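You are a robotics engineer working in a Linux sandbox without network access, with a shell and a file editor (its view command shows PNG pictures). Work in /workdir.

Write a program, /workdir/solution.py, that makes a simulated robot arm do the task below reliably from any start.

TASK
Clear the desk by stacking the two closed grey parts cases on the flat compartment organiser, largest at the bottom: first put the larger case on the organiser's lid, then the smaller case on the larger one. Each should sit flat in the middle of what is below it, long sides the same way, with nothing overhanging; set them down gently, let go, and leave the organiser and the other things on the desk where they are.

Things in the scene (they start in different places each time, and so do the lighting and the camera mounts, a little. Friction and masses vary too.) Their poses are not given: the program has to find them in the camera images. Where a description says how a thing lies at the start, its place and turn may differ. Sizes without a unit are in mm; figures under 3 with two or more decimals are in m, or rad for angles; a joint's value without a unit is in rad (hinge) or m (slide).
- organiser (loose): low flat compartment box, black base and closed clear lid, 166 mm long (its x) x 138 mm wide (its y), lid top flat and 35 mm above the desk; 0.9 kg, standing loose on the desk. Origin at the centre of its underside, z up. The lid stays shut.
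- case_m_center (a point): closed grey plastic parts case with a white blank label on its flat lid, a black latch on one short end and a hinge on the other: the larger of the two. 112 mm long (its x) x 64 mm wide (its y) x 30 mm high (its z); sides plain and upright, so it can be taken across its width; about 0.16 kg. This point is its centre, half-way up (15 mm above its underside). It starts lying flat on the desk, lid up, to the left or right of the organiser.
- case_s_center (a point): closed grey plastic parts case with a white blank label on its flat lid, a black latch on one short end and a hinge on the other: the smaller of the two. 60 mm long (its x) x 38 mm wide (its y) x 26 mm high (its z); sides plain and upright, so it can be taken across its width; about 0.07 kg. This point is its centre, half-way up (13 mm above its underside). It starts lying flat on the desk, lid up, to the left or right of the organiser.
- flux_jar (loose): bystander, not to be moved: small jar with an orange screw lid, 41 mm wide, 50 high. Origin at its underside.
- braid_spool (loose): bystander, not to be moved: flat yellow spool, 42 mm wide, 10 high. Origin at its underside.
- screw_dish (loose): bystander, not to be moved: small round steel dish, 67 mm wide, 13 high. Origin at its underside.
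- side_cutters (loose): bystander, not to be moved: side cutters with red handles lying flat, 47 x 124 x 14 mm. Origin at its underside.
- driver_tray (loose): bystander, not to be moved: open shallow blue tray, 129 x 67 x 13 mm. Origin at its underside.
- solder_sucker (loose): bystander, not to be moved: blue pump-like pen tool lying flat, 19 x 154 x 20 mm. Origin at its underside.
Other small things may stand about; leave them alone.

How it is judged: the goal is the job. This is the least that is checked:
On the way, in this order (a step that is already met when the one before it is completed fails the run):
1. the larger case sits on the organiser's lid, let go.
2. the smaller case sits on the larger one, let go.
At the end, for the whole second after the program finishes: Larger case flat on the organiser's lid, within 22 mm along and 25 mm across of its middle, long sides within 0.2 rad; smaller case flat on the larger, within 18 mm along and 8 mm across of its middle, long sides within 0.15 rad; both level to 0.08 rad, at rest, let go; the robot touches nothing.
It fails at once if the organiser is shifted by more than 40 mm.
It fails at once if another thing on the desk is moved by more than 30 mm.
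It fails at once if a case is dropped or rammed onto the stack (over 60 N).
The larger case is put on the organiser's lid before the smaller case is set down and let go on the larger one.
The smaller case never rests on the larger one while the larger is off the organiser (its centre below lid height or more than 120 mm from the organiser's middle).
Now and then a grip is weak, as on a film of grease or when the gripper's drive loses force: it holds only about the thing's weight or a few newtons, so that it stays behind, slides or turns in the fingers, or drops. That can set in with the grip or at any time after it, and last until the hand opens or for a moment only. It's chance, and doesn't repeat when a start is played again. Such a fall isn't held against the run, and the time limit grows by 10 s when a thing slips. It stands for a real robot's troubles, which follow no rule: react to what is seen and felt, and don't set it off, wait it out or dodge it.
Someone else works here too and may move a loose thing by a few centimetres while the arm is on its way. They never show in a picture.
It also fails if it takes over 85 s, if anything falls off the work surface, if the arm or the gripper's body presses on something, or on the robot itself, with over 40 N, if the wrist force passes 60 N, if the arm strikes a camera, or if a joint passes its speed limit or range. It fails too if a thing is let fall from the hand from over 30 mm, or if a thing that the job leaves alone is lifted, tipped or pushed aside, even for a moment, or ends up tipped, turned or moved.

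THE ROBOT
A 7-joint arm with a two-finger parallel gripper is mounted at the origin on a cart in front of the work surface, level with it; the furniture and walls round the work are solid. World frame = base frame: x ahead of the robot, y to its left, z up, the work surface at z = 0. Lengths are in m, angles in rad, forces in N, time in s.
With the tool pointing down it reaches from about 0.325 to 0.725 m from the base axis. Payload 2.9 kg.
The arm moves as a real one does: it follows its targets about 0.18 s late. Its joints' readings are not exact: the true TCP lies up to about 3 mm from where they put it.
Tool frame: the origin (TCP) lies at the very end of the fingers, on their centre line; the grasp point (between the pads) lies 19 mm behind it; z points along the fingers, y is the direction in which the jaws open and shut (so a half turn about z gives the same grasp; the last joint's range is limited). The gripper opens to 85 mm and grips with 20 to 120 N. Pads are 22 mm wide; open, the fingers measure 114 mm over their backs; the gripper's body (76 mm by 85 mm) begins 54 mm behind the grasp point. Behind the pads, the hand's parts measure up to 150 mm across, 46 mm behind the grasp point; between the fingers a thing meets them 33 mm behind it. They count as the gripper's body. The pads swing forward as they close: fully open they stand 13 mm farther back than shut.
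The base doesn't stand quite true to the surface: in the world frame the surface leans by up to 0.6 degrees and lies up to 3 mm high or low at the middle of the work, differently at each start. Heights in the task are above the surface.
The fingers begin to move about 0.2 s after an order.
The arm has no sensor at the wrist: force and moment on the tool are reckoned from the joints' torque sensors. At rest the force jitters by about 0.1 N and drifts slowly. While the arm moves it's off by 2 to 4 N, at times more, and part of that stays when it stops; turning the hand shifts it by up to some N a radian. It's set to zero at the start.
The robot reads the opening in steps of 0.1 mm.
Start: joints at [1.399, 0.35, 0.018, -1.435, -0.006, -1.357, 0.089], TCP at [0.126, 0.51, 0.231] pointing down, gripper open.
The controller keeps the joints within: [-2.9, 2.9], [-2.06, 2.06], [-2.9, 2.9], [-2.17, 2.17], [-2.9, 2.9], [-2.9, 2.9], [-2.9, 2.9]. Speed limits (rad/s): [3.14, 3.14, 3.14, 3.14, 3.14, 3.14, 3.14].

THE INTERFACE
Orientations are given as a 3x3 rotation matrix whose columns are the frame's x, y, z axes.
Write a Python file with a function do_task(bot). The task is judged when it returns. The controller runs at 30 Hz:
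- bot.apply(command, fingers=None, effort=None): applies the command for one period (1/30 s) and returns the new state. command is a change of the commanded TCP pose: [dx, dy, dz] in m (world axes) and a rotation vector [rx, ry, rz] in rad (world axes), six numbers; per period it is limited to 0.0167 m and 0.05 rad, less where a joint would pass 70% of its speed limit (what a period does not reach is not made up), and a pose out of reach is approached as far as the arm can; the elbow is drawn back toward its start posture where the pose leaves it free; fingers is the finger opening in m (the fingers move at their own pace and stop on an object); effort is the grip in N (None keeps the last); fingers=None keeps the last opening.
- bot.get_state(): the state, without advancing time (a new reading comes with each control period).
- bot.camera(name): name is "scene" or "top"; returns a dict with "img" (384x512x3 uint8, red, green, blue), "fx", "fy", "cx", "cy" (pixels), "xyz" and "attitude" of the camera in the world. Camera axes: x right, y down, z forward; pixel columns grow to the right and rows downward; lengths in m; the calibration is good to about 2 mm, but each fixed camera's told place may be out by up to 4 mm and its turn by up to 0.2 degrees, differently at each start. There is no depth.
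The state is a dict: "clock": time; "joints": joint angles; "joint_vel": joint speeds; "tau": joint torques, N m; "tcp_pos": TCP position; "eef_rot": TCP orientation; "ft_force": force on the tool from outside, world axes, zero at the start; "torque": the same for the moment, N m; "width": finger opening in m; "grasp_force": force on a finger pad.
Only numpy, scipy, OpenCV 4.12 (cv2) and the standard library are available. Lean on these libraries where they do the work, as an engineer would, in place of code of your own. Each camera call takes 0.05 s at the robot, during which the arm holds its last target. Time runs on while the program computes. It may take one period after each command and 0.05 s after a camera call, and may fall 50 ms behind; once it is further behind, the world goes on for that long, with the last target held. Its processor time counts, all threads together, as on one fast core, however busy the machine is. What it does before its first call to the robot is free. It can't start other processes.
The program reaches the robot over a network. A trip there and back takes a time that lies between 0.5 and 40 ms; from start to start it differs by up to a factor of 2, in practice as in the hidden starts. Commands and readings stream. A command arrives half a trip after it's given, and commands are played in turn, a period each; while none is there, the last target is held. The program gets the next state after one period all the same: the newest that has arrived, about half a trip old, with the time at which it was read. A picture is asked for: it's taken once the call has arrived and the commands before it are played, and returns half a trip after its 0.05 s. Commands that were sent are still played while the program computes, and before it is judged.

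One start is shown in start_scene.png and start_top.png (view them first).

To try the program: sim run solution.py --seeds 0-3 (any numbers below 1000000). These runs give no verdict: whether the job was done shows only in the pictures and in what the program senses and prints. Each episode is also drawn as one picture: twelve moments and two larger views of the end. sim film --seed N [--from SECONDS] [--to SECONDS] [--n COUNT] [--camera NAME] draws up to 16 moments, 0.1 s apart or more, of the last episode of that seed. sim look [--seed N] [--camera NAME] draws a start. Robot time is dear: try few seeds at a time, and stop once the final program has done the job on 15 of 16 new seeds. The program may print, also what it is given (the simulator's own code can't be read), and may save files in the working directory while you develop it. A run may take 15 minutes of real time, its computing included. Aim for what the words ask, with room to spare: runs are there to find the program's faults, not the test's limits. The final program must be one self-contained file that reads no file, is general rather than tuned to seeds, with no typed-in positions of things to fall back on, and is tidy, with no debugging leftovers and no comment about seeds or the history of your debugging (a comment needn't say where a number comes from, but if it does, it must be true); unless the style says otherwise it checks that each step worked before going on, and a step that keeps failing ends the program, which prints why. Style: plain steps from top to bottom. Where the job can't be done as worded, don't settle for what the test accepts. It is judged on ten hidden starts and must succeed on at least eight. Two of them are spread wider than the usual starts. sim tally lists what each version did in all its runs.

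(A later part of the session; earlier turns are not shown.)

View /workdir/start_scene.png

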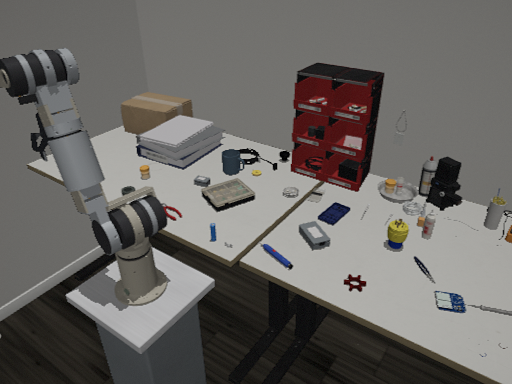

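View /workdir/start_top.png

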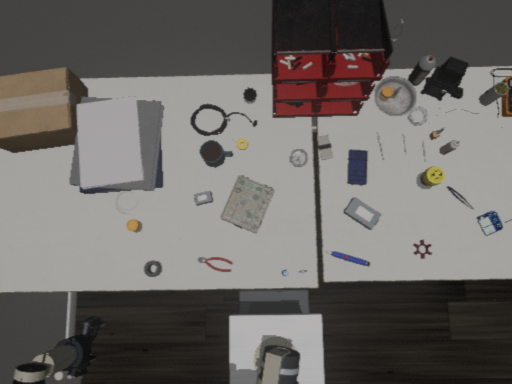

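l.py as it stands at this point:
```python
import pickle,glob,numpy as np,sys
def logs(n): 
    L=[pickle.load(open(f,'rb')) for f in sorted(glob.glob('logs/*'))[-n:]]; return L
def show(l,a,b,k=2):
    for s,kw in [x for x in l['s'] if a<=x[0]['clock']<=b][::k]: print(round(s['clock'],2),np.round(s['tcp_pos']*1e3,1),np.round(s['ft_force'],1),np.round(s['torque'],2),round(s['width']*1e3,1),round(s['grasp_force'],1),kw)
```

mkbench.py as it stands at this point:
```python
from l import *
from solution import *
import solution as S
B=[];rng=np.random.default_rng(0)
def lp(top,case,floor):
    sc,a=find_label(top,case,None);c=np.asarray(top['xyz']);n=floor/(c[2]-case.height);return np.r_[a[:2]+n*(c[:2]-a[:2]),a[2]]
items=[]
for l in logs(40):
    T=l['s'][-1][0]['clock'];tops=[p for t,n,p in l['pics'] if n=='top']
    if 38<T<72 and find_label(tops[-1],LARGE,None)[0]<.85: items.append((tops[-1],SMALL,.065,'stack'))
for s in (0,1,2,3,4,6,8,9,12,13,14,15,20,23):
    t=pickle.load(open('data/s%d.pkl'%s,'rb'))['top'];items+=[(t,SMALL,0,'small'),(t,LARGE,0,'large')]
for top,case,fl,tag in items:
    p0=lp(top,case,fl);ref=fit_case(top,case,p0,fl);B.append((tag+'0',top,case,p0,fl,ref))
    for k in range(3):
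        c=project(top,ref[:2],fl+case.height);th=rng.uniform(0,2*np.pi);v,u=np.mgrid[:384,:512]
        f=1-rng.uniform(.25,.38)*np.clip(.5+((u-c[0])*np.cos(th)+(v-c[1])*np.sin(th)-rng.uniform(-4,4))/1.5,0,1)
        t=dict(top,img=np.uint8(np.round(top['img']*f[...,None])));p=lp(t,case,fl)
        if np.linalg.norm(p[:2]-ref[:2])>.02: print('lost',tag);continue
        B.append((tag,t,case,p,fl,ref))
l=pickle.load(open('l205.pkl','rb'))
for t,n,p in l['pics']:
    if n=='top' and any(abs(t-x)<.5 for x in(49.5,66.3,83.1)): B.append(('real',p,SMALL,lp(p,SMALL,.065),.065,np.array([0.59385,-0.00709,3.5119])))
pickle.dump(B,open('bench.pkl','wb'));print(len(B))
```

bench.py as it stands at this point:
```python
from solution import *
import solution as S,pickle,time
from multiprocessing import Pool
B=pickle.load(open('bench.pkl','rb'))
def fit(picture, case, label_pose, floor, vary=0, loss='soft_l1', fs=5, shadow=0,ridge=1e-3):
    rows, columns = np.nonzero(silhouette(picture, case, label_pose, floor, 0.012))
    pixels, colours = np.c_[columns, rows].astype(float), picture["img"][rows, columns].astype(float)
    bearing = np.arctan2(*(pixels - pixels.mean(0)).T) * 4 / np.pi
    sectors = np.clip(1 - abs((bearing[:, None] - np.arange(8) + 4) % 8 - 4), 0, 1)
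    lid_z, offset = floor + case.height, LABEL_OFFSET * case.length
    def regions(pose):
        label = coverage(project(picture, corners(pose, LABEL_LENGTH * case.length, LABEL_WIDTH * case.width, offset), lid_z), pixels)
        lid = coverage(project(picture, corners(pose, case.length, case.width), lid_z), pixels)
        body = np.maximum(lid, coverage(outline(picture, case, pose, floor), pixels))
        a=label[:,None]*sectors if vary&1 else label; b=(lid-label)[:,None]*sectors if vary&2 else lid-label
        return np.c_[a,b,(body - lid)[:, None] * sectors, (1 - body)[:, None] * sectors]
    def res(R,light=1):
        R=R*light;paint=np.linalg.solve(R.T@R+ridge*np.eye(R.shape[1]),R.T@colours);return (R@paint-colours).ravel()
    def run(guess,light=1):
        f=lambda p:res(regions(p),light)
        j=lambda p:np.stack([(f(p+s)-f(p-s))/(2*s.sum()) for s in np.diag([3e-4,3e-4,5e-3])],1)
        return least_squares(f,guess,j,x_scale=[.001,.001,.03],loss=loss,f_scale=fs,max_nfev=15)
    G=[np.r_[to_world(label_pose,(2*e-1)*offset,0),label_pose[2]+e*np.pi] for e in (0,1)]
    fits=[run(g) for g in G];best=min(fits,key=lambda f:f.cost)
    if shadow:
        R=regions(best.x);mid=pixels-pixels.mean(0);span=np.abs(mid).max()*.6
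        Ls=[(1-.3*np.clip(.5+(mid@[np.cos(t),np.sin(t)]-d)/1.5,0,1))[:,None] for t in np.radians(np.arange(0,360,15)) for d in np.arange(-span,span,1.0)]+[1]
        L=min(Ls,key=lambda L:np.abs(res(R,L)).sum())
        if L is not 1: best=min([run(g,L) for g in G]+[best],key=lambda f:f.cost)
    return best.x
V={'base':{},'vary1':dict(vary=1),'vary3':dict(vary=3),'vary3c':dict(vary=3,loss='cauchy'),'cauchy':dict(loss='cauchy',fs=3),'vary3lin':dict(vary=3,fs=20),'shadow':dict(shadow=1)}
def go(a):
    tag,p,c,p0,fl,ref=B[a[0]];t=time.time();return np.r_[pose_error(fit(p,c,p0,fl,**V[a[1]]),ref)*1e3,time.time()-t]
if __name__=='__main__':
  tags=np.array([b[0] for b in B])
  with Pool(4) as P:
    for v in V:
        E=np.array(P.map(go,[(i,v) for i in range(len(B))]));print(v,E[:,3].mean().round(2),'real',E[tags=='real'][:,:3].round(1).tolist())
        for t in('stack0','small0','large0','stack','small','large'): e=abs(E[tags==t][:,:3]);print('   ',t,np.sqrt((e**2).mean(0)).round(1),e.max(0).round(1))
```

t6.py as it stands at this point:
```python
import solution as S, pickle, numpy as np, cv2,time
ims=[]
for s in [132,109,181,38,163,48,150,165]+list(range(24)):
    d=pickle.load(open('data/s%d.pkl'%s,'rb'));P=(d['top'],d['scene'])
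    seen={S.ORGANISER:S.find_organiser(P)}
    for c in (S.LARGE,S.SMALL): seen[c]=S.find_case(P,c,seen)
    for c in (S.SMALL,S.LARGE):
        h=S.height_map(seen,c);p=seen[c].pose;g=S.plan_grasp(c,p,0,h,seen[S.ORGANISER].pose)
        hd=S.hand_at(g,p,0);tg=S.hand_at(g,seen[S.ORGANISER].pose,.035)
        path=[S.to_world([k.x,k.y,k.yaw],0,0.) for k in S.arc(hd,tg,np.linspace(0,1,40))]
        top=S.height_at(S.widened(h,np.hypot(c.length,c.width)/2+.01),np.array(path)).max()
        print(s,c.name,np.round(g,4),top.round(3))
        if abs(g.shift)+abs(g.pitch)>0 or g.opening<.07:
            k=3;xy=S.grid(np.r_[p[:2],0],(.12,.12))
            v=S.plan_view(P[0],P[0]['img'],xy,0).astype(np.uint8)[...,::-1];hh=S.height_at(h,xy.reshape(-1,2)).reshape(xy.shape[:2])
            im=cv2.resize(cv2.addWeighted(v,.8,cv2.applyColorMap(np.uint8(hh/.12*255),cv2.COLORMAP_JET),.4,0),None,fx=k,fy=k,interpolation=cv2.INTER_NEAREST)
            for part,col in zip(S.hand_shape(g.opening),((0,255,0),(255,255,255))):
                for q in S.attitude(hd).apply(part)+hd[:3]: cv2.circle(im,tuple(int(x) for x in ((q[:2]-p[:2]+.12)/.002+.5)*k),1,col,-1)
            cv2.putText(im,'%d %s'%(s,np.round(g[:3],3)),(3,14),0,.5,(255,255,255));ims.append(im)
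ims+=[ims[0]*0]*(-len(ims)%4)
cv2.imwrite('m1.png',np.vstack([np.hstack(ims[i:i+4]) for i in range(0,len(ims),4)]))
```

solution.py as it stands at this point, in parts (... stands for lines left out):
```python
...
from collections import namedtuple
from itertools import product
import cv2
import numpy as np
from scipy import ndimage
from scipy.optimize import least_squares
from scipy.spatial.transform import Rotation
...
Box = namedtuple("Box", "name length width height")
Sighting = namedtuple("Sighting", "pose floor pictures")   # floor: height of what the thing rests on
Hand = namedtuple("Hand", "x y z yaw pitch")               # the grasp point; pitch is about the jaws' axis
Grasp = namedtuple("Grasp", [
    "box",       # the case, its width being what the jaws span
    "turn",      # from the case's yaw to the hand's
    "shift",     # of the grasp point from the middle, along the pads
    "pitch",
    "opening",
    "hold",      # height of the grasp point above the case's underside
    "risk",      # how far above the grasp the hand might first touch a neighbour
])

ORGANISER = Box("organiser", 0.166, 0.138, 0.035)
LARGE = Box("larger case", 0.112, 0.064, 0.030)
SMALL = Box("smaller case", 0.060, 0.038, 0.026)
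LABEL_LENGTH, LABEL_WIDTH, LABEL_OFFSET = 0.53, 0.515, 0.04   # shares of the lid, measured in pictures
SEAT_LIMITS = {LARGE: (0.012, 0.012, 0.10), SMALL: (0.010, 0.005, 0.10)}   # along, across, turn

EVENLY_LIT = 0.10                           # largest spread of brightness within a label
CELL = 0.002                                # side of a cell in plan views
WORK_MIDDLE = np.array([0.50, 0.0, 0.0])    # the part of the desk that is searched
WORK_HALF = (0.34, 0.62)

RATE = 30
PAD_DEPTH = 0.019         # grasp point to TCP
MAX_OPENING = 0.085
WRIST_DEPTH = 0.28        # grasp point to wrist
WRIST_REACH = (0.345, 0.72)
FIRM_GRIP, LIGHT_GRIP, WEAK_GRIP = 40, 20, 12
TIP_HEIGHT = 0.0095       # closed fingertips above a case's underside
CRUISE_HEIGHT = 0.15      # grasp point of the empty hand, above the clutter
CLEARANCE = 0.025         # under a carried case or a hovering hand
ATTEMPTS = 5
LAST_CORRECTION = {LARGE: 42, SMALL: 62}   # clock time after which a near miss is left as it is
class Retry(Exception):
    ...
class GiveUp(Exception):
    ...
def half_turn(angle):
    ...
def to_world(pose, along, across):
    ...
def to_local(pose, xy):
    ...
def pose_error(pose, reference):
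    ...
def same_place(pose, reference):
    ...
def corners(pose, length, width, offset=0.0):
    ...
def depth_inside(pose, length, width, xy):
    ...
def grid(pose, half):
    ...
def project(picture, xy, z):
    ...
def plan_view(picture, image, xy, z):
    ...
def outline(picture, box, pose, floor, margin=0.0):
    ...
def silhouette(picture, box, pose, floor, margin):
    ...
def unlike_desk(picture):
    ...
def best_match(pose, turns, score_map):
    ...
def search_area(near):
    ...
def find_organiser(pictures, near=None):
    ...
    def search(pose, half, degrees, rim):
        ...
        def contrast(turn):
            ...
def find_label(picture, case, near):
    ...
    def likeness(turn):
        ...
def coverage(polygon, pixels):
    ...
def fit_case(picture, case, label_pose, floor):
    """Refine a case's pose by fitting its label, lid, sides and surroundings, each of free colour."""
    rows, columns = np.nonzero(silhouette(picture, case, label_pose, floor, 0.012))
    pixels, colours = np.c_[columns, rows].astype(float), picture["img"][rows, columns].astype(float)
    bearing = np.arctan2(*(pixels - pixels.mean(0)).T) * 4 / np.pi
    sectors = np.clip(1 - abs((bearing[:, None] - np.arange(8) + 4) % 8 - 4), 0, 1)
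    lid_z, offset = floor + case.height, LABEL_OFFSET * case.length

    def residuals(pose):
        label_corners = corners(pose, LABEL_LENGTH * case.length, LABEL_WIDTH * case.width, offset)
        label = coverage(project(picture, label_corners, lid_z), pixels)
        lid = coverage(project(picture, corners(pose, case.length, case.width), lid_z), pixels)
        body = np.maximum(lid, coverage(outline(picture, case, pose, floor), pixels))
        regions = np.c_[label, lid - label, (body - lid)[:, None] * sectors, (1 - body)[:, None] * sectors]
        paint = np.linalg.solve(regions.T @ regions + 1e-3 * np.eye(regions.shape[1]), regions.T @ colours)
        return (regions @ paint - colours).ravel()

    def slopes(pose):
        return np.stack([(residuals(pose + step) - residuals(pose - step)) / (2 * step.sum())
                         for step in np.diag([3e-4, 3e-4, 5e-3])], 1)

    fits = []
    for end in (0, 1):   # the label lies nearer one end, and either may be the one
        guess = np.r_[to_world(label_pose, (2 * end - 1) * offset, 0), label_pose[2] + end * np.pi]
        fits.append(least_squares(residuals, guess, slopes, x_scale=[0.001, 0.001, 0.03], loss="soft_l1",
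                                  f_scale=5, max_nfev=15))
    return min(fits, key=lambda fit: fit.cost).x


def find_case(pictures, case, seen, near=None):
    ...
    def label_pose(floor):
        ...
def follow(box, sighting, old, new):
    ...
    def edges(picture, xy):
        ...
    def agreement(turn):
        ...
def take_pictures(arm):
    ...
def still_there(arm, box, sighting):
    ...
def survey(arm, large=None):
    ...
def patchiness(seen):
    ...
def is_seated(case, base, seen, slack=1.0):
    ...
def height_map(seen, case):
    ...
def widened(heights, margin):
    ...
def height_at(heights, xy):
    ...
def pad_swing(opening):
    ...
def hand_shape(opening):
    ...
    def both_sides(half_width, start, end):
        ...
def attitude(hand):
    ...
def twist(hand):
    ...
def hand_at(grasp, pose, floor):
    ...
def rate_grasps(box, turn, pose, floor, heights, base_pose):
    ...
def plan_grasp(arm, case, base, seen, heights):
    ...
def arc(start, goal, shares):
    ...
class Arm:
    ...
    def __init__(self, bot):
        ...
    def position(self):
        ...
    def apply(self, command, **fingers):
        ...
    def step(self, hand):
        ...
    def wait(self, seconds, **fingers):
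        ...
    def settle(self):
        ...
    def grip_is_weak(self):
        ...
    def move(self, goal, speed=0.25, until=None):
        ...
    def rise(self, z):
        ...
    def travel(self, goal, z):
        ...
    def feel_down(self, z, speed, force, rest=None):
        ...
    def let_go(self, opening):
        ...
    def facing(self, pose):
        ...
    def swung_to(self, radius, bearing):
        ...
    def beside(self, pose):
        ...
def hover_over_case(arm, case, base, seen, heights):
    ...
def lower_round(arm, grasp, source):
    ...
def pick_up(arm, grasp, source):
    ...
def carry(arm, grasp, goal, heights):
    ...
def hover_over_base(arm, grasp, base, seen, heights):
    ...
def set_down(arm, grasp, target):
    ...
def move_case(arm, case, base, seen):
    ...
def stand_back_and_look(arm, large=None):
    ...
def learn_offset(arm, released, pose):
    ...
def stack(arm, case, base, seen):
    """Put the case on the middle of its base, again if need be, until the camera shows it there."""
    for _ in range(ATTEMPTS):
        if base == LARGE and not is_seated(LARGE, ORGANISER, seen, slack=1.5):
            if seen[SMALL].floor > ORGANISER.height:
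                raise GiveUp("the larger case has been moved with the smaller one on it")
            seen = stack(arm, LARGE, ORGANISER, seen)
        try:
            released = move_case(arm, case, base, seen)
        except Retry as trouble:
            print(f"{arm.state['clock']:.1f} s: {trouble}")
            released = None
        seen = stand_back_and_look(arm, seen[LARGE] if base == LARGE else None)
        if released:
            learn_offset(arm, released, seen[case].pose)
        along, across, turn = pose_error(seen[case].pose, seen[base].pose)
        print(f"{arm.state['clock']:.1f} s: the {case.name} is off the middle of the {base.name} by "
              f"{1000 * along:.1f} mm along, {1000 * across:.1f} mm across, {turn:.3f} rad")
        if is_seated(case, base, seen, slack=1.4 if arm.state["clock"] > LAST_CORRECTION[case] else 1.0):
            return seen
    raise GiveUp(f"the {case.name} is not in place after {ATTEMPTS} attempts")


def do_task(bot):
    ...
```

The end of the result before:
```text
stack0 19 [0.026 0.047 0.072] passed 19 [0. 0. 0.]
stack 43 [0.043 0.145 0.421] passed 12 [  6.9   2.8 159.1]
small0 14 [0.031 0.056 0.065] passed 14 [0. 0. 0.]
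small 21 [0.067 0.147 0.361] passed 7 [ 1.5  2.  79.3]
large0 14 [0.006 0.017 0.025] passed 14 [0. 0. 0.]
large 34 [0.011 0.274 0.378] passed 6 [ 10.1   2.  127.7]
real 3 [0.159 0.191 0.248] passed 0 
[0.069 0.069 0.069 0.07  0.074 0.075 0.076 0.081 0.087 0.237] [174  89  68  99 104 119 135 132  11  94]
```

```bash
cd /workdir; ./mkdev.sh; sim run dev.py --seeds 205,94,90 > b2.txt 2>&1; grep -v "follow\|plan_grasp" b2.txt
```

```text
seed 205: ran (57.47 s, 7.18 s of it while the program computed)
  peaks (forces smoothed over 0.04 s; joint_speed as a share of its limit): {'wrist_N': 10.92, 'joint_speed': 0.28}; upsets: ['case_m was moved 21 mm at 3.1 s']
  printed:
      [0.2] survey org [0.594, -0.008, 0.349]@0 lar [0.483, 0.26, 3.63]@0 sma [0.436, -0.325, 1.063]@0 offset [0. 0. 0.]
    the larger case is hidden or has moved: looking again
      [14.8] pick_up w 63.1 f 47
      [22.3] set_down dz -0.5
      [26.2] survey org [0.594, -0.008, 0.349]@0 lar [0.593, -0.009, 3.5]@35 sma [0.436, -0.325, 1.065]@0 offset [0. 0. 0.]
      [28.6] survey org [0.594, -0.008, 0.349]@0 lar [0.594, -0.008, 3.499]@35 sma [0.436, -0.325, 1.063]@0 offset [0. 0. 0.]
    28.6 s: the larger case is off the middle of the organiser by -0.4 mm along, -0.2 mm across, 0.008 rad
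      [41.0] pick_up w 37.1 f 41
      [49.4] set_down dz 0.2
      [53.0] survey org [0.594, -0.008, 0.34]@0 lar [0.594, -0.008, 3.499]@35 sma [0.589, -0.013, 0.524]@65 offset [-0.1  0.2  0. ]
      [55.2] survey org [0.594, -0.008, 0.34]@0 lar [0.594, -0.008, 3.499]@35 sma [0.59, -0.012, 0.454]@65 offset [-0.1  0.2  0. ]
    55.2 s: the smaller case is off the middle of the larger case by 4.9 mm along, 2.6 mm across, 0.096 rad
    done: both cases are stacked
seed 94: ran (51.78 s, 6.37 s of it while the program computed)
  peaks (forces smoothed over 0.04 s; joint_speed as a share of its limit): {'wrist_N': 9.84, 'joint_speed': 0.46}; upsets: ['case_m was moved 22 mm at 6.3 s']
  printed:
      [0.2] survey org [0.458, 0.026, 1.431]@0 lar [0.437, 0.247, 2.727]@0 sma [0.432, -0.283, 5.113]@0 offset [0. 0. 0.]
      [2.7] survey org [0.458, 0.026, 1.431]@0 lar [0.434, 0.247, 5.867]@0 sma [0.432, -0.283, 5.113]@0 offset [0. 0. 0.]
    the larger case is hidden or has moved: looking again
      [17.8] pick_up w 63.1 f 48
      [25.9] set_down dz -0.4
      [29.5] survey org [0.458, 0.026, 1.431]@0 lar [0.459, 0.026, 4.591]@35 sma [0.432, -0.283, 5.114]@0 offset [0. 0. 0.]
    29.5 s: the larger case is off the middle of the organiser by 0.3 mm along, -1.3 mm across, 0.019 rad
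      [39.8] pick_up w 37.2 f 41
      [46.3] set_down dz -0.2
      [49.5] survey org [0.458, 0.026, 1.431]@0 lar [0.459, 0.026, 4.591]@35 sma [0.458, 0.023, 1.45]@65 offset [-1.2  0.2  0. ]
    49.5 s: the smaller case is off the middle of the larger case by 3.4 mm along, -1.0 mm across, -0.000 rad
    done: both cases are stacked
seed 90: ran (51.73 s, 5.3 s of it while the program computed)
  peaks (forces smoothed over 0.04 s; joint_speed as a share of its limit): {'wrist_N': 9.29, 'joint_speed': 0.54}; upsets: ['case_m was moved 30 mm at 2.8 s']
  printed:
      [0.2] survey org [0.574, -0.026, 1.728]@0 lar [0.467, 0.295, 3.618]@0 sma [0.43, -0.479, 2.977]@0 offset [0. 0. 0.]
    the larger case is hidden or has moved: looking again
      [14.8] pick_up w 63.6 f 44
      [22.3] set_down dz 2.1
      [26.1] survey org [0.576, -0.026, 1.719]@0 lar [0.578, -0.032, 4.833]@35 sma [0.43, -0.479, 2.978]@0 offset [0. 0. 0.]
    26.1 s: the larger case is off the middle of the organiser by -6.5 mm along, -1.5 mm across, -0.027 rad
      [37.5] pick_up w 37.2 f 41
      [45.7] set_down dz -1.5
      [49.4] survey org [0.576, -0.026, 1.728]@0 lar [0.578, -0.032, 4.833]@35 sma [0.579, -0.034, 1.704]@65 offset [-3.4 -0.5  0. ]
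    49.4 s: the smaller case is off the middle of the larger case by 1.4 mm along, 0.8 mm across, 0.013 rad
    done: both cases are stacked
seed 90 drawn, picture: /workdir/pics/film_62_90.png
seed 94 drawn, picture: /workdir/pics/film_62_94.png
seed 205 drawn, picture: /workdir/pics/film_62_205.png
3 run
```

```bash
cd /workdir; cat > t13.py <<'E'
from l import *
from solution import *
import solution as S
for l in logs(3):
    T=l['s'][-1][0]['clock']
    if T>54:
        ims=[];pickle.dump(l,open('l205b.pkl','wb'))
        for t,n,p in l['pics']:
            if n=='top' and any(abs(t-x)<.5 for x in(26.2,28.6,53,55.2)):
                if t<30: seen={ORGANISER:find_organiser((p,))};m=seen[LARGE]=find_case((p,0),LARGE,seen)
                u,v=np.meshgrid(np.linspace(-.075,.075,376),np.linspace(-.05,.05,251));px=np.float32(project(p,to_world(m.pose,u,v),.091))
                a=cv2.remap(p['img'],px,None,cv2.INTER_CUBIC);seen[SMALL]=find_case((p,0),SMALL,seen)
                ims.append(np.clip(np.vstack([a,p['img'][100:351,80:456]])*1.3,0,255).astype(np.uint8));print(t,patchiness(seen))
        cv2.imwrite('m0.png',np.hstack(ims)[...,::-1])
E
python3 t13.py
```

View /workdir/m0.png

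```text
26.275 0.26260653
28.6417 0.058470763
53.1 0.23720197
55.2417 0.09593528
```

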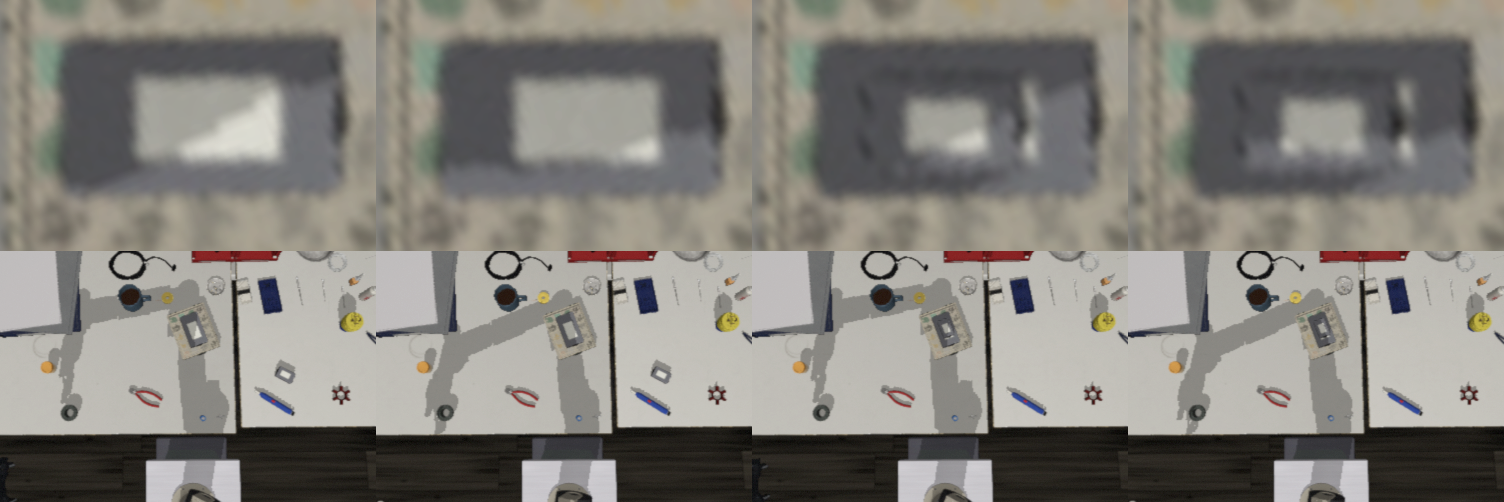

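```bash
cd /workdir; python3 - <<'E'
s=open('mkbench.py').read()
s=s.replace("for k in range(3):","g=top['img'].mean(2);lab=plan_view(top,g,grid(ref,(.004,.004)),fl+case.height).mean();lid=plan_view(top,g,to_world(ref,np.zeros((1,2)),np.array([[-.38,.38]])*case.width),fl+case.height).mean()\n    for k in range(8 if lab/lid>1.55 else 0):").replace("rng.uniform(-4,4)","rng.uniform(-6,6)").replace("(.25,.38)","(.25,.33)").replace("38<T<72","38<T<54").replace("logs(40)","logs(60)")
s=s.replace("pickle.dump(B,","""l=pickle.load(open('l205b.pkl','rb'))
for t,n,p in l['pics']:
    if n=='top' and any(abs(t-x)<.5 for x in(53,55.2)): B.append(('real',p,SMALL,lp(p,SMALL,.065),.065,np.array([0.594,-0.008,3.5])))
pickle.dump(B,""")
open('mkbench.py','w').write(s)
s=open('bench.py').read()
i=s.index("V={'base'");j=s.index('def go')
s=s[:i]+'''
def fit2(picture,case,label_pose,floor,mode,vary=0,ridge=1e-3):
    # label only, on the lid's own pixels
    z=floor+case.height;pose=label_pose
    for it in range(2):
        poly=project(picture,corners(pose,.53*case.length+.014,.515*case.width+.013),z)
        lo=np.floor(poly.min(0)).astype(int);hi=np.ceil(poly.max(0)).astype(int)
        px=np.stack(np.meshgrid(np.arange(lo[0],hi[0]+1),np.arange(lo[1],hi[1]+1)),-1).reshape(-1,2);px=px[coverage(poly,px)>.4]
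        g=picture['img'][px[:,1],px[:,0]].mean(1);pf=px.astype(float);mid=pf-pf.mean(0)
        cov=lambda p:coverage(project(picture,corners(p,.53*case.length,.515*case.width),z),pf)
        c=cov(pose)
        if mode=='clip':
            a,b=np.percentile(g[c<.03],85),np.percentile(g[c>.97],10);g=np.clip(g,a,max(b,a+3))
        if mode=='log': g=np.log(g)*100
        Ls=[np.ones(len(g))]
        if mode=='shadow':
            span=np.abs(mid).max();Ls+=[1-.29*np.clip(.5+(mid@[np.cos(t),np.sin(t)]-d)/1.5,0,1) for t in np.radians(np.arange(0,360,15)) for d in np.arange(-span,span,.7)]
        Ls=np.array(Ls)
        def res(p):
            c=cov(p);R=np.c_[c,1-c]
            if vary: R=np.c_[R,R*mid[:,:1],R*mid[:,1:]]
            R=Ls[:,:,None]*R;paint=np.linalg.solve(R.transpose(0,2,1)@R+ridge*np.eye(R.shape[2]),(R.transpose(0,2,1)@g)[...,None]);r=(R@paint)[...,0]-g
            return r[np.argmin((r**2).sum(1))]
        j=lambda p:np.stack([(res(p+s)-res(p-s))/(2*s.sum()) for s in np.diag([3e-4,3e-4,5e-3])],1)
        pose=least_squares(res,pose,j,x_scale=[.001,.001,.03],loss='soft_l1',f_scale=8,max_nfev=10).x
    return pose
fit0=fit
def fit(p,c,p0,fl,**k): return fit2(p,c,p0,fl,**k) if 'mode' in k else fit0(p,c,p0,fl,**k)
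V={'base':{},'vary3c':dict(vary=3,loss='cauchy'),'shadow':dict(shadow=1),'Lplain':dict(mode='plain'),'Lclip':dict(mode='clip'),'Lvary':dict(mode='plain',vary=1),'Llogvary':dict(mode='log',vary=1),'Lshadow':dict(mode='shadow')}
'''+s[j:]
s=s.replace("E[tags=='real'][:,:3].round(1)","E[tags=='real'][:,1:3].round(1)").replace("[:,:3]);print('   ',t,","[:,1:3]);print('   ',t,len(e),")
open('bench.py','w').write(s)
E
python3 mkbench.py | sort | uniq -c; OMP_NUM_THREADS=1 OPENBLAS_NUM_THREADS=1 python3 bench.py 2>/dev/null
```

```text
      1 224
      4 lost small
base 0.06 real [[3.7, 178.0], [4.2, -197.5], [2.4, 126.2], [2.7, 165.7], [2.8, 95.3]]
    stack0 19 [0. 0.] [0. 0.]
    small0 14 [0. 0.] [0. 0.]
    large0 14 [0. 0.] [0. 0.]
    stack 72 [  1.3 110.4] [  4.9 515.2]
    small 44 [ 0.8 50.9] [  2.9 261.8]
    large 56 [ 0.8 20.7] [ 2.6 55.2]
vary3c 0.08 real [[2.1, 75.1], [2.6, -203.3], [2.1, 134.1], [1.3, 69.2], [1.1, 79.2]]
    stack0 19 [ 0.3 11.3] [ 0.6 26.9]
    small0 14 [0.1 3.4] [ 0.2 10.4]
    large0 14 [0.1 3.9] [0.2 9.7]
    stack 72 [ 0.9 92.8] [  6.1 740.6]
    small 44 [ 0.3 42.6] [  1.  269.8]
    large 56 [ 0.2 13.9] [ 1.1 66.9]
shadow 0.14 real [[3.2, 132.3], [3.9, -201.7], [1.7, 72.7], [1.8, 73.1], [2.2, 53.8]]
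    stack0 19 [0.1 3.3] [0.4 8.7]
    small0 14 [0.1 2.8] [0.3 8.9]
    large0 14 [0.1 3.6] [ 0.4 10.6]
    stack 72 [ 1.  76.1] [  4.9 530.4]
    small 44 [ 0.4 11.8] [ 2.2 60.9]
    large 56 [0.2 4.2] [ 1.3 14.6]
Lplain 0.01 real [[2.4, 102.2], [3.9, -64.1], [1.9, 157.1], [1.7, 102.7], [1.9, 26.6]]
    stack0 19 [ 0.3 24.2] [ 0.7 60.3]
    small0 14 [ 0.4 21.9] [ 1.  39.3]
    large0 14 [0.5 6.9] [ 1.8 16.8]
    stack 72 [  1.1 101.1] [  3.3 307.1]
    small 44 [ 1.2 99.7] [  3.5 265.5]
    large 56 [ 1.6 48.5] [  3.1 112.4]
Lclip 0.01 real [[2.2, 89.9], [3.9, -57.2], [2.0, 168.4], [1.5, 101.6], [1.8, 20.1]]
    stack0 19 [ 0.3 22.9] [ 0.6 53.7]
    small0 14 [ 0.4 21.8] [ 0.9 38.1]
    large0 14 [0.5 6.6] [ 1.8 15.8]
    stack 72 [ 1. 86.] [  3.2 296.8]
    small 44 [  1.5 166.8] [  6.1 921.7]
    large 56 [ 1.4 38.2] [ 3.1 80.1]
Lvary 0.01 real [[1.6, 97.3], [3.1, -67.5], [1.2, 155.7], [0.9, 105.0], [0.7, 34.9]]
    stack0 19 [ 0.2 23.1] [ 0.5 58. ]
    small0 14 [ 0.4 21.6] [ 0.8 39.2]
    large0 14 [0.6 7.1] [ 1.9 16. ]
    stack 72 [ 0.5 58.5] [  2.  131.7]
    small 44 [ 0.5 74.4] [  1.1 173.3]
    large 56 [ 0.5 39. ] [ 1.  72.9]
Llogvary 0.01 real [[1.0, 55.7], [2.8, -90.0], [1.0, 136.6], [0.7, 91.3], [0.4, 34.5]]
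    stack0 19 [ 0.3 22.8] [ 0.6 58.4]
    small0 14 [ 0.4 22.9] [ 0.7 38.9]
    large0 14 [0.6 7.1] [ 1.9 16.4]
    stack 72 [ 0.5 58.3] [  1.4 128.1]
    small 44 [ 0.5 76.7] [  1.  179.2]
    large 56 [ 0.4 38.3] [ 0.8 70.5]
Lshadow 0.19 real [[1.4, -8.8], [3.2, -122.6], [1.4, 115.3], [1.6, 60.5], [1.6, 60.5]]
    stack0 19 [ 0.3 24.3] [ 0.7 60.1]
    small0 14 [ 0.5 21.3] [ 1.2 39.3]
    large0 14 [0.5 6.9] [ 1.8 16.8]
    stack 72 [  0.9 110.3] [  3.9 801. ]
    small 44 [ 0.6 32.4] [  2.2 129.9]
    large 56 [ 0.4 12.6] [ 1.7 71.4]
```

```bash
cd /workdir; python3 - <<'E'
s=open('solution.py').read()
def rep(a,b):
    global s
    assert s.count(a)==1,(s.count(a),a); s=s.replace(a,b)
rep('''        regions = np.c_[label, lid - label, (body - lid)[:, None] * sectors, (1 - body)[:, None] * sectors]
''','''        regions = np.hstack([part[:, None] * sectors for part in (label, lid - label, body - lid, 1 - body)])
''')
rep('loss="soft_l1"','loss="cauchy"')
rep('"""Refine a case\'s pose by fitting its label, lid, sides and surroundings, each of free colour."""','"""Refine a case\'s pose by fitting its label, lid, sides and surroundings, their colours free by sector."""')
rep('''        if is_seated(case, base, seen, slack=1.4 if arm.state["clock"] > LAST_CORRECTION[case] else 1.0):
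            return seen
''','''        if is_seated(case, base, seen):
            return seen
        if is_seated(case, base, seen, NEAR_MISS) and (arm.state["clock"] > LAST_CORRECTION[case]
                                                       or patchiness(seen) > EVENLY_LIT):
            print("leaving this near miss: it is too late, or too poorly lit, to better it")
            return seen
''')
s=s.replace("slack=1.5","NEAR_MISS")
rep('''   # along, across, turn
''','''   # along, across, turn
NEAR_MISS = 1.45                                                           # times those limits
''')
open('solution.py','w').write(s)
E
sed -i 's/seen\[S.ORGANISER\]/seen[S.ORGANISER]/' t4.py; cp Q.pkl Q0.pkl; OMP_NUM_THREADS=1 python3 t4.py; python3 -c "
import pickle,numpy as np,solution as S
A=pickle.load(open('Q0.pkl','rb'));B=pickle.load(open('Q.pkl','rb'))
for j in range(3):
    e=np.abs([S.pose_error(a[j][1],b[j][1]) for a,b in zip(A,B)])*1e3;print(np.percentile(e,[50,95,100],axis=0).round(1).tolist(),np.nonzero(e[:,0]>3)[0])
"; cat solution.py | sed -n '1,60p;330,700p'
```

```text
[0.4886615  0.55015213 0.61576132 0.75655499 0.84948808] 1.0802806253097827 0.0
[[0.1, 0.1, 8.7], [2.0, 2.0, 14.8], [9.0, 18.6, 1549.1], [84.6, 303.3, 1562.1]]
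[[4.3, 0.4, 52.1], [5.1, 1.1, 94.5], [5.4, 1.3, 102.7], [6.0, 2.3, 116.5]]
[[2.1, 0.5, 54.9], [3.1, 1.1, 96.6], [3.4, 1.5, 108.7], [3.7, 1.8, 127.2]]
[[0.0, 0.0, 0.0], [0.0, 0.0, 0.0], [0.0, 0.0, 0.0]] []
[[0.1, 0.0, 1.0], [0.3, 0.3, 4.8], [4.3, 0.6, 9.7]] [94]
[[0.1, 0.1, 2.7], [0.4, 0.2, 10.7], [4.1, 0.4, 69.7]] [89]
"""Stack the larger parts case on the organiser, then the smaller case on the larger one.

A flat pose is (x, y, yaw) of a thing's centre and long side. Poses are measured with the top
camera. The scene camera tells how tall the clutter is and whether a thing under the hand has moved.
"""
from collections import namedtuple
from itertools import product

import cv2
import numpy as np
from scipy import ndimage
from scipy.optimize import least_squares
from scipy.spatial.transform import Rotation

cv2.setNumThreads(1)

Box = namedtuple("Box", "name length width height")
Sighting = namedtuple("Sighting", "pose floor pictures")   # floor: height of what the thing rests on
Hand = namedtuple("Hand", "x y z yaw pitch")               # the grasp point; pitch is about the jaws' axis
Grasp = namedtuple("Grasp", [
    "box",       # the case, its width being what the jaws span
    "turn",      # from the case's yaw to the hand's
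    "shift",     # of the grasp point from the middle, along the pads
    "pitch",
    "opening",
    "hold",      # height of the grasp point above the case's underside
    "risk",      # how far above the grasp the hand might first touch a neighbour
])

ORGANISER = Box("organiser", 0.166, 0.138, 0.035)
LARGE = Box("larger case", 0.112, 0.064, 0.030)
SMALL = Box("smaller case", 0.060, 0.038, 0.026)
LABEL_LENGTH, LABEL_WIDTH, LABEL_OFFSET = 0.53, 0.515, 0.04   # shares of the lid, measured in pictures
SEAT_LIMITS = {LARGE: (0.012, 0.012, 0.10), SMALL: (0.010, 0.005, 0.10)}   # along, across, turn
NEAR_MISS = 1.45                                                           # times those limits

EVENLY_LIT = 0.10                           # largest spread of brightness within a label
CELL = 0.002                                # side of a cell in plan views
WORK_MIDDLE = np.array([0.50, 0.0, 0.0])    # the part of the desk that is searched
WORK_HALF = (0.34, 0.62)

RATE = 30
PAD_DEPTH = 0.019         # grasp point to TCP
MAX_OPENING = 0.085
WRIST_DEPTH = 0.28        # grasp point to wrist
WRIST_REACH = (0.345, 0.72)
FIRM_GRIP, LIGHT_GRIP, WEAK_GRIP = 40, 20, 12
TIP_HEIGHT = 0.0095       # closed fingertips above a case's underside
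CRUISE_HEIGHT = 0.15      # grasp point of the empty hand, above the clutter
CLEARANCE = 0.025         # under a carried case or a hovering hand
ATTEMPTS = 5
LAST_CORRECTION = {LARGE: 42, SMALL: 62}   # clock time after which a near miss is left as it is


class Retry(Exception):
    """This attempt failed; another may work."""


class GiveUp(Exception):
    """The job cannot go on."""
    surely_solid = ((shade < -0.75) | (tint > 0.09) | ((texture > 0.2) & (shade < -0.15))) & ~known
    surely_solid = ndimage.binary_opening(ndimage.binary_closing(surely_solid, np.ones((3, 3))), np.ones((2, 2)))
    dark_top = surely_solid | ndimage.binary_opening((shade < -0.2) & ~known, np.ones((3, 3)))
    shade, tint, _ = unlike_desk(scene)
    dark_scene = ndimage.binary_closing((abs(shade) > 0.15) | (tint > 0.06), np.ones((3, 3)))

    xy = grid(WORK_MIDDLE, WORK_HALF)
    standing = plan_view(top, dark_top, xy, 0.0) > 0.5
    heights = 0.015 * standing
    for z in np.arange(0.015, 0.12, 0.01):
        standing &= (plan_view(top, dark_top, xy, z) > 0.2) & (plan_view(scene, dark_scene, xy, z) > 0.2)
        heights[standing] = z + 0.01
    heights[(plan_view(top, surely_solid, xy, 0.0) < 0.5) & (heights < 0.06)] = 0.0   # low plain grey is shadow
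    for box, sighting in seen.items():
        if box != case:
            inside = depth_inside(sighting.pose, box.length, box.width, xy) > 0
            heights[inside] = np.maximum(heights[inside], sighting.floor + box.height)
    return heights


def widened(heights, margin):
    size = 2 * round(margin / CELL) + 1
    return cv2.dilate(heights, cv2.getStructuringElement(cv2.MORPH_ELLIPSE, (size, size)))


def height_at(heights, xy):
    cells = (xy[:, :2] - WORK_MIDDLE[:2] + WORK_HALF) / CELL
    return ndimage.map_coordinates(heights, cells.T[::-1], order=0)


def pad_swing(opening):
    """How much farther back the pads stand than when shut."""
    return 0.013 * (opening / MAX_OPENING) ** 2


def hand_shape(opening):
    """Points on the fingertips, and on the links and body, in tool axes from the grasp point."""
    def both_sides(half_width, start, end):
        return [(x, side * y, z) for x in np.linspace(-half_width, half_width, 5) for side in (-1, 1)
                for y, z in np.linspace(start, end, 5)]

    tip, back = PAD_DEPTH - pad_swing(opening), opening / 2 + 0.0145
    fingers = both_sides(0.011, (opening / 2, tip), (back, tip))
    links = both_sides(0.016, (back, -0.018), (0.075, -0.046)) + both_sides(0.016, (0.075, -0.046), (0.06, -0.09))
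    return np.array(fingers), np.array(links + both_sides(0.038, (0.0, -0.054), (0.043, -0.054)))


def attitude(hand):
    return Rotation.from_euler("ZXY", [hand.yaw, np.pi, hand.pitch])


def twist(hand):
    """The hand's yaw relative to the arm's bearing, which is about the last joint's angle."""
    return hand.yaw - np.arctan2(hand.y, hand.x)


def hand_at(grasp, pose, floor):
    """The hand's pose when it has this grasp on its box, which rests at the pose."""
    return Hand(*to_world(pose, grasp.shift, 0.0), floor + grasp.hold, pose[2], grasp.pitch)


def rate_grasps(box, turn, pose, floor, heights, base_pose):
    """Grasps across a box with their costs: best upright, wide open, in the middle and clear of neighbours."""
    maps = [widened(heights, margin) for margin in (0.0, 0.004, 0.008)]
    shifts = np.linspace(-1, 1, 9) * (box.length / 2 - 0.013)
    plays = ((0.017, 0.0), (0.0105, 0.1), (0.0075, 0.7))   # room beside each pad, and the cost of so little
    shapes = {play: hand_shape(min(box.width + 2 * play, MAX_OPENING)) for play, _ in plays}
    for shift, pitch, (play, cost) in product(shifts, (0.0, -0.2, 0.2, -0.4, 0.4), plays):
        hold = TIP_HEIGHT + PAD_DEPTH - pad_swing(box.width) + 0.008 * abs(pitch)
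        grasp = Grasp(box, turn, shift, pitch, min(box.width + 2 * play, MAX_OPENING), hold, 0.0)
        cost += 0.6 * (shift / shifts[-1]) ** 2 + 0.4 * (pitch / 0.4) ** 2
        for place in (pose, base_pose + [0, 0, turn], base_pose + [0, 0, turn + np.pi]):
            radius = np.linalg.norm(to_world(place, shift - WRIST_DEPTH * np.sin(pitch), 0.0))
            cost += 100 * abs(radius - np.clip(radius, *WRIST_REACH))
        hand = hand_at(grasp, pose, floor)
        parts = [attitude(hand).apply(part) + hand[:3] for part in shapes[play]]
        overlaps = np.array([np.max(height_at(m, points) - points[:, 2]) + 0.005 for m in maps for points in parts])
        yield cost + np.clip(overlaps / 0.01, 0, 1).sum(), grasp._replace(risk=max(overlaps.max(), 0.0))


def plan_grasp(arm, case, base, seen, heights):
    """The best grasp across the case's width or, if that is hemmed in and the jaws span it, across its length."""
    ways = [(case, 0.0, 0.0)]
    if case.length < MAX_OPENING - 0.02:
        ways.append((case._replace(length=case.width, width=case.length), np.pi / 2, 1.8))
    options = []
    for box, turn, penalty in ways:
        pose, floor = arm.facing(seen[case].pose + [0, 0, turn]), seen[case].floor
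        options += [(cost + penalty, grasp, hand_at(grasp, pose, floor))
                    for cost, grasp in rate_grasps(box, turn, pose, floor, heights, seen[base].pose)]
    return min(options)[1:]


def arc(start, goal, shares):
    """Hand poses at the given shares of the way, swinging round the robot's base."""
    a, b = (np.array([np.hypot(h.x, h.y), np.arctan2(h.y, h.x), *h[2:]]) for h in (start, goal))
    return [Hand(r * np.cos(bearing), r * np.sin(bearing), *rest) for r, bearing, *rest in a + np.outer(shares, b - a)]


# ---------------------------------------------------------------- the arm

class Arm:
    """Moves the grasp point, and watches the force and the grip all the while."""

    def __init__(self, bot):
        self.bot = bot
        self.state = bot.get_state()
        self.offset = np.zeros(3)   # the arm's reading of a place minus the top camera's
        self.held = None            # the case that should be in the fingers
        x_axis = self.state["eef_rot"][:, 0]
        self.home = self.hand = Hand(*self.position(), np.arctan2(x_axis[1], x_axis[0]), 0.0)

    def position(self):
        return self.state["tcp_pos"] - PAD_DEPTH * self.state["eef_rot"][:, 2] - self.offset

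    def apply(self, command, **fingers):
        self.state = self.bot.apply(command, **fingers)
        if self.held and self.state["width"] < self.held.width - 0.015:
            case, self.held = self.held, None
            raise Retry(f"the {case.name} slipped out of the fingers")

    def step(self, hand):
        old, new = attitude(self.hand), attitude(hand)
        shift = np.subtract(hand[:3], self.hand[:3]) + PAD_DEPTH * (new.as_matrix() - old.as_matrix())[:, 2]
        self.hand = hand
        self.apply(np.r_[shift, (new * old.inv()).as_rotvec()])

    def wait(self, seconds, **fingers):
        for _ in range(max(1, round(seconds * RATE))):
            self.apply(np.zeros(6), **fingers)

    def settle(self):
        """Let the arm come to rest, then take out what it is off by."""
        self.wait(0.35)
        errors = []
        for _ in range(8):
            self.apply(np.zeros(6))
            turn = attitude(self.hand) * Rotation.from_matrix(self.state["eef_rot"]).inv()
            errors.append(np.r_[self.hand[:3] - self.position(), turn.as_rotvec()])
        error = np.mean(errors, 0)
        steps = 4 + int(np.linalg.norm(error[:3]) / 0.002)
        for _ in range(steps):
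            self.apply(error / steps)

    def grip_is_weak(self):
        return self.state["grasp_force"] < WEAK_GRIP

    def move(self, goal, speed=0.25, until=None):
        """A smooth move at this mean speed or less, cut short by until() or if the hand runs into something."""
        distance = np.linalg.norm(np.subtract(goal[:3], self.hand[:3]))
        turn = max(np.hypot(goal.yaw - self.hand.yaw, goal.pitch - self.hand.pitch),
                   0.75 * abs(twist(goal) - twist(self.hand)))
        if distance < 1e-4 and turn < 1e-3:
            return
        seconds = max(distance / speed, turn / 0.7, 2.6 * np.sqrt(distance), 0.3)
        t = np.linspace(0, 1, int(seconds * RATE) + 2)[1:]
        start_force, passed = self.state["ft_force"], []
        for hand in arc(self.hand, goal, t ** 3 * (10 - 15 * t + 6 * t ** 2)):
            if until and until():
                return
            passed.append(self.hand)
            self.step(hand)
            if np.linalg.norm(self.state["ft_force"] - start_force) > 22 and goal.z <= hand.z + 1e-6:
                for back in passed[:-11:-1]:
                    self.step(back)
                raise Retry("the hand ran into something")

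    def rise(self, z):
        self.move(self.hand._replace(z=max(z, self.hand.z)))

    def travel(self, goal, z):
        """Up to height z, across, and down to the goal."""
        self.rise(z)
        self.move(goal._replace(z=max(z, goal.z)))
        self.move(goal, speed=0.12)

    def feel_down(self, z, speed, force, rest=None):
        """Creep down to height z; stop and return True if the upward force rises by this much first."""
        rest = self.state["ft_force"][2] if rest is None else rest
        while self.hand.z > z:
            self.step(self.hand._replace(z=max(z, self.hand.z - speed / RATE)))
            if self.state["ft_force"][2] - rest > force:
                self.step(self.hand._replace(z=max(self.position()[2], self.hand.z + 0.2 * speed)))
                return True
        return False

    def let_go(self, opening):
        self.held = None
        self.wait(0.6, fingers=opening)

    def facing(self, pose):
        """The pose or its half turn: the one that takes less turning, if the last joint has room for it."""
        yaw = self.hand.yaw + half_turn(pose[2] - self.hand.yaw)
        bearing = np.arctan2(pose[1], pose[0])
        if abs(yaw - bearing) > (2.3 if self.held else 1.7):
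            yaw = bearing + half_turn(yaw - bearing)
        return np.r_[pose[:2], yaw]

    def swung_to(self, radius, bearing):
        """The present hand pose, swung round the base."""
        return self.hand._replace(x=radius * np.cos(bearing), y=radius * np.sin(bearing),
                                  yaw=bearing + twist(self.hand))

    def beside(self, pose):
        """A hand pose to the left of a thing, from where the arm does not hide it from the top camera."""
        return self.swung_to(0.55, np.arctan2(pose[1], pose[0]) + 0.5)


# ---------------------------------------------------------------- steps

def hover_over_case(arm, case, base, seen, heights):
    """Bring the open hand just above the case, wherever it is by then. Returns the grasp and its hand pose."""
    only_hidden = False
    for _ in range(3):
        grasp, source = plan_grasp(arm, case, base, seen, heights)
        above = max(case.height + CLEARANCE + PAD_DEPTH - grasp.hold, grasp.risk + 0.005)
        arm.wait(0, fingers=grasp.opening)
        arm.travel(source._replace(z=source.z + above), CRUISE_HEIGHT)
        arm.settle()
        if only_hidden or still_there(arm, case, seen[case]):
            return grasp, source
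        print(f"the {case.name} is hidden or has moved: looking again")
        before = seen[case]
        arm.travel(arm.beside(before.pose)._replace(z=CRUISE_HEIGHT, pitch=0.0), CRUISE_HEIGHT)
        arm.wait(0.2)
        seen[case] = find_case(take_pictures(arm), case, seen, near=before)
        only_hidden = same_place(seen[case].pose, before.pose)
    raise Retry(f"the {case.name} keeps moving")


def lower_round(arm, grasp, source):
    """Lower the open fingers on both sides of the case, by feel wherever they might touch something."""
    name = grasp.box.name
    tips_on_lid = source.z - grasp.hold + grasp.box.height + PAD_DEPTH - pad_swing(grasp.opening)
    along, across = attitude(source._replace(pitch=0)).apply([[1, 0, 0], [0, -1, 0]])
    arm.move(source._replace(z=max(tips_on_lid + 0.010, source.z + grasp.risk + 0.005)))
    for _ in range(3):
        arm.wait(0.25)
        rest_torque = arm.state["torque"]
        if not arm.feel_down(source.z, 0.016, 6):
            return
        touch_height, side = arm.position()[2], np.sign((arm.state["torque"] - rest_torque) @ along) * across
        if touch_height < tips_on_lid - 0.008:   # stopped early, but deep enough to grip
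            arm.rise(touch_height + 0.003)
            return
        on_lid = touch_height < tips_on_lid + 0.007
        print(f"the hand came down on {'the lid' if on_lid else 'a neighbour'} of the {name}: shifting sideways")
        arm.rise(touch_height + 0.012)
        arm.offset += 0.007 * side if on_lid else -0.004 * side
        arm.settle()
    raise Retry(f"the fingers do not get round the {name}")


def pick_up(arm, grasp, source):
    """Grip the case and lift it clear; if the grip feels weak, put it down and grip afresh."""
    name = grasp.box.name
    lower_round(arm, grasp, source)
    source = arm.hand
    for _ in range(3):
        arm.wait(0.15)
        arm.wait(0.7, fingers=0.0, effort=FIRM_GRIP)
        if abs(arm.state["width"] - grasp.box.width) > 0.007:
            raise Retry(f"the fingers closed to {1000 * arm.state['width']:.0f} mm, not on the {name}'s sides")
        arm.held = grasp.box
        arm.move(source._replace(z=source.z + CLEARANCE), until=arm.grip_is_weak)
        if not arm.grip_is_weak():
            return
        print(f"the grip on the {name} is weak: gripping afresh")
        arm.feel_down(source.z, 0.016, 6)
        arm.let_go(grasp.opening)
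        arm.move(source, speed=0.02)
    raise Retry(f"the grip on the {name} stays weak")


def carry(arm, grasp, goal, heights):
    """Carry the held case to the goal, no higher than what it passes over calls for."""
    radius = np.hypot(arm.held.length, arm.held.width) / 2 + 0.01
    path = [to_world([h.x, h.y, h.yaw], -grasp.shift, 0.0) for h in arc(arm.hand, goal, np.linspace(0, 1, 40))]
    arm.travel(goal, max(goal.z, height_at(widened(heights, radius), np.array(path)).max() + CLEARANCE + grasp.hold))


def hover_over_base(arm, grasp, base, seen, heights):
    """Bring the held case just above the middle of its base, wherever that is by then. Returns the pose to lower to."""
    only_hidden = False
    for _ in range(3):
        pose = seen[base].pose
        target = hand_at(grasp, arm.facing(pose + [0, 0, grasp.turn]), seen[base].floor + base.height)
        carry(arm, grasp, target._replace(z=target.z + CLEARANCE), heights)
        arm.settle()
        if only_hidden or still_there(arm, base, seen[base]):
            return target
        print(f"the {base.name} is hidden or has moved: looking again")
        carry(arm, grasp, arm.beside(pose), heights)
        arm.wait(0.2)
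        pictures = take_pictures(arm)
        seen[ORGANISER] = find_organiser(pictures, near=seen[ORGANISER])
        if base == LARGE:
            seen[LARGE] = find_case(pictures, LARGE, seen, near=seen[LARGE])
            if not is_seated(LARGE, ORGANISER, seen, NEAR_MISS):
                raise Retry("the larger case has been moved off the middle of the organiser")
        only_hidden = same_place(seen[base].pose, pose)
    raise Retry(f"the {base.name} keeps moving")


def set_down(arm, grasp, target):
    """Lower the held case until it is felt to rest, and let go."""
    arm.wait(0.15)
    rest = arm.state["ft_force"][2]
    touched = arm.feel_down(target.z + 0.008, 0.016, 4, rest) or arm.feel_down(target.z - 0.010, 0.007, 3.5, rest)
    if touched and arm.hand.z > target.z + 0.006:
        # It has slid or turned in the fingers: let it swivel flat in a light grip.
        arm.wait(0.3, effort=LIGHT_GRIP)
        arm.feel_down(target.z - 0.004, 0.008, 10, rest)
    elif not touched:
        print(f"the {arm.held.name} is down but was not felt to touch")
    arm.let_go(grasp.opening)


def move_case(arm, case, base, seen):
    """Pick the case up and set it on its base. Returns where the hand let go, if the jaws had centred it."""
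    heights = height_map(seen, case)
    grasp, source = hover_over_case(arm, case, base, seen, heights)
    try:
        pick_up(arm, grasp, source)
        target = hover_over_base(arm, grasp, base, seen, heights)
        squarely_held = abs(arm.state["width"] - grasp.box.width) < 0.003
        set_down(arm, grasp, target)
        return target if squarely_held else None
    except Retry:
        if arm.held:   # put it back where it came from
            carry(arm, grasp, source._replace(z=source.z + CLEARANCE), heights)
            arm.settle()
            set_down(arm, grasp, source)
        else:
            arm.let_go(grasp.opening)
        raise


def stand_back_and_look(arm, large=None):
    """Survey the desk from where the arm started, or from farther round if its shadow spoils the view."""
    surveys = []
    for swing in (0.0, 0.25, 0.5):
        aside = arm.swung_to(np.hypot(arm.home.x, arm.home.y), np.arctan2(arm.home.y, arm.home.x) + swing)
        arm.travel(aside._replace(z=arm.home.z, pitch=0.0), CRUISE_HEIGHT)
        arm.wait(0.2)
        try:
            surveys.append(survey(arm, large))
        except Retry as trouble:
            reason = trouble
            continue
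        if patchiness(surveys[-1]) < EVENLY_LIT:
            break
    if not surveys:
        raise GiveUp(reason)
    return min(surveys, key=patchiness)


def learn_offset(arm, released, pose):
    """The jaws centre a case, so how far across them the camera sees it is the camera's offset from the arm."""
    _, across, turn = pose_error(pose, np.array([released.x, released.y, released.yaw]))
    if abs(across) < 0.012 and abs(turn) < 0.1:
        arm.offset[:2] -= to_world([0, 0, released.yaw], 0.0, across)


def stack(arm, case, base, seen):
    """Put the case on the middle of its base, again if need be, until the camera shows it there."""
    for _ in range(ATTEMPTS):
        if base == LARGE and not is_seated(LARGE, ORGANISER, seen, NEAR_MISS):
            if seen[SMALL].floor > ORGANISER.height:
                raise GiveUp("the larger case has been moved with the smaller one on it")
            seen = stack(arm, LARGE, ORGANISER, seen)
```

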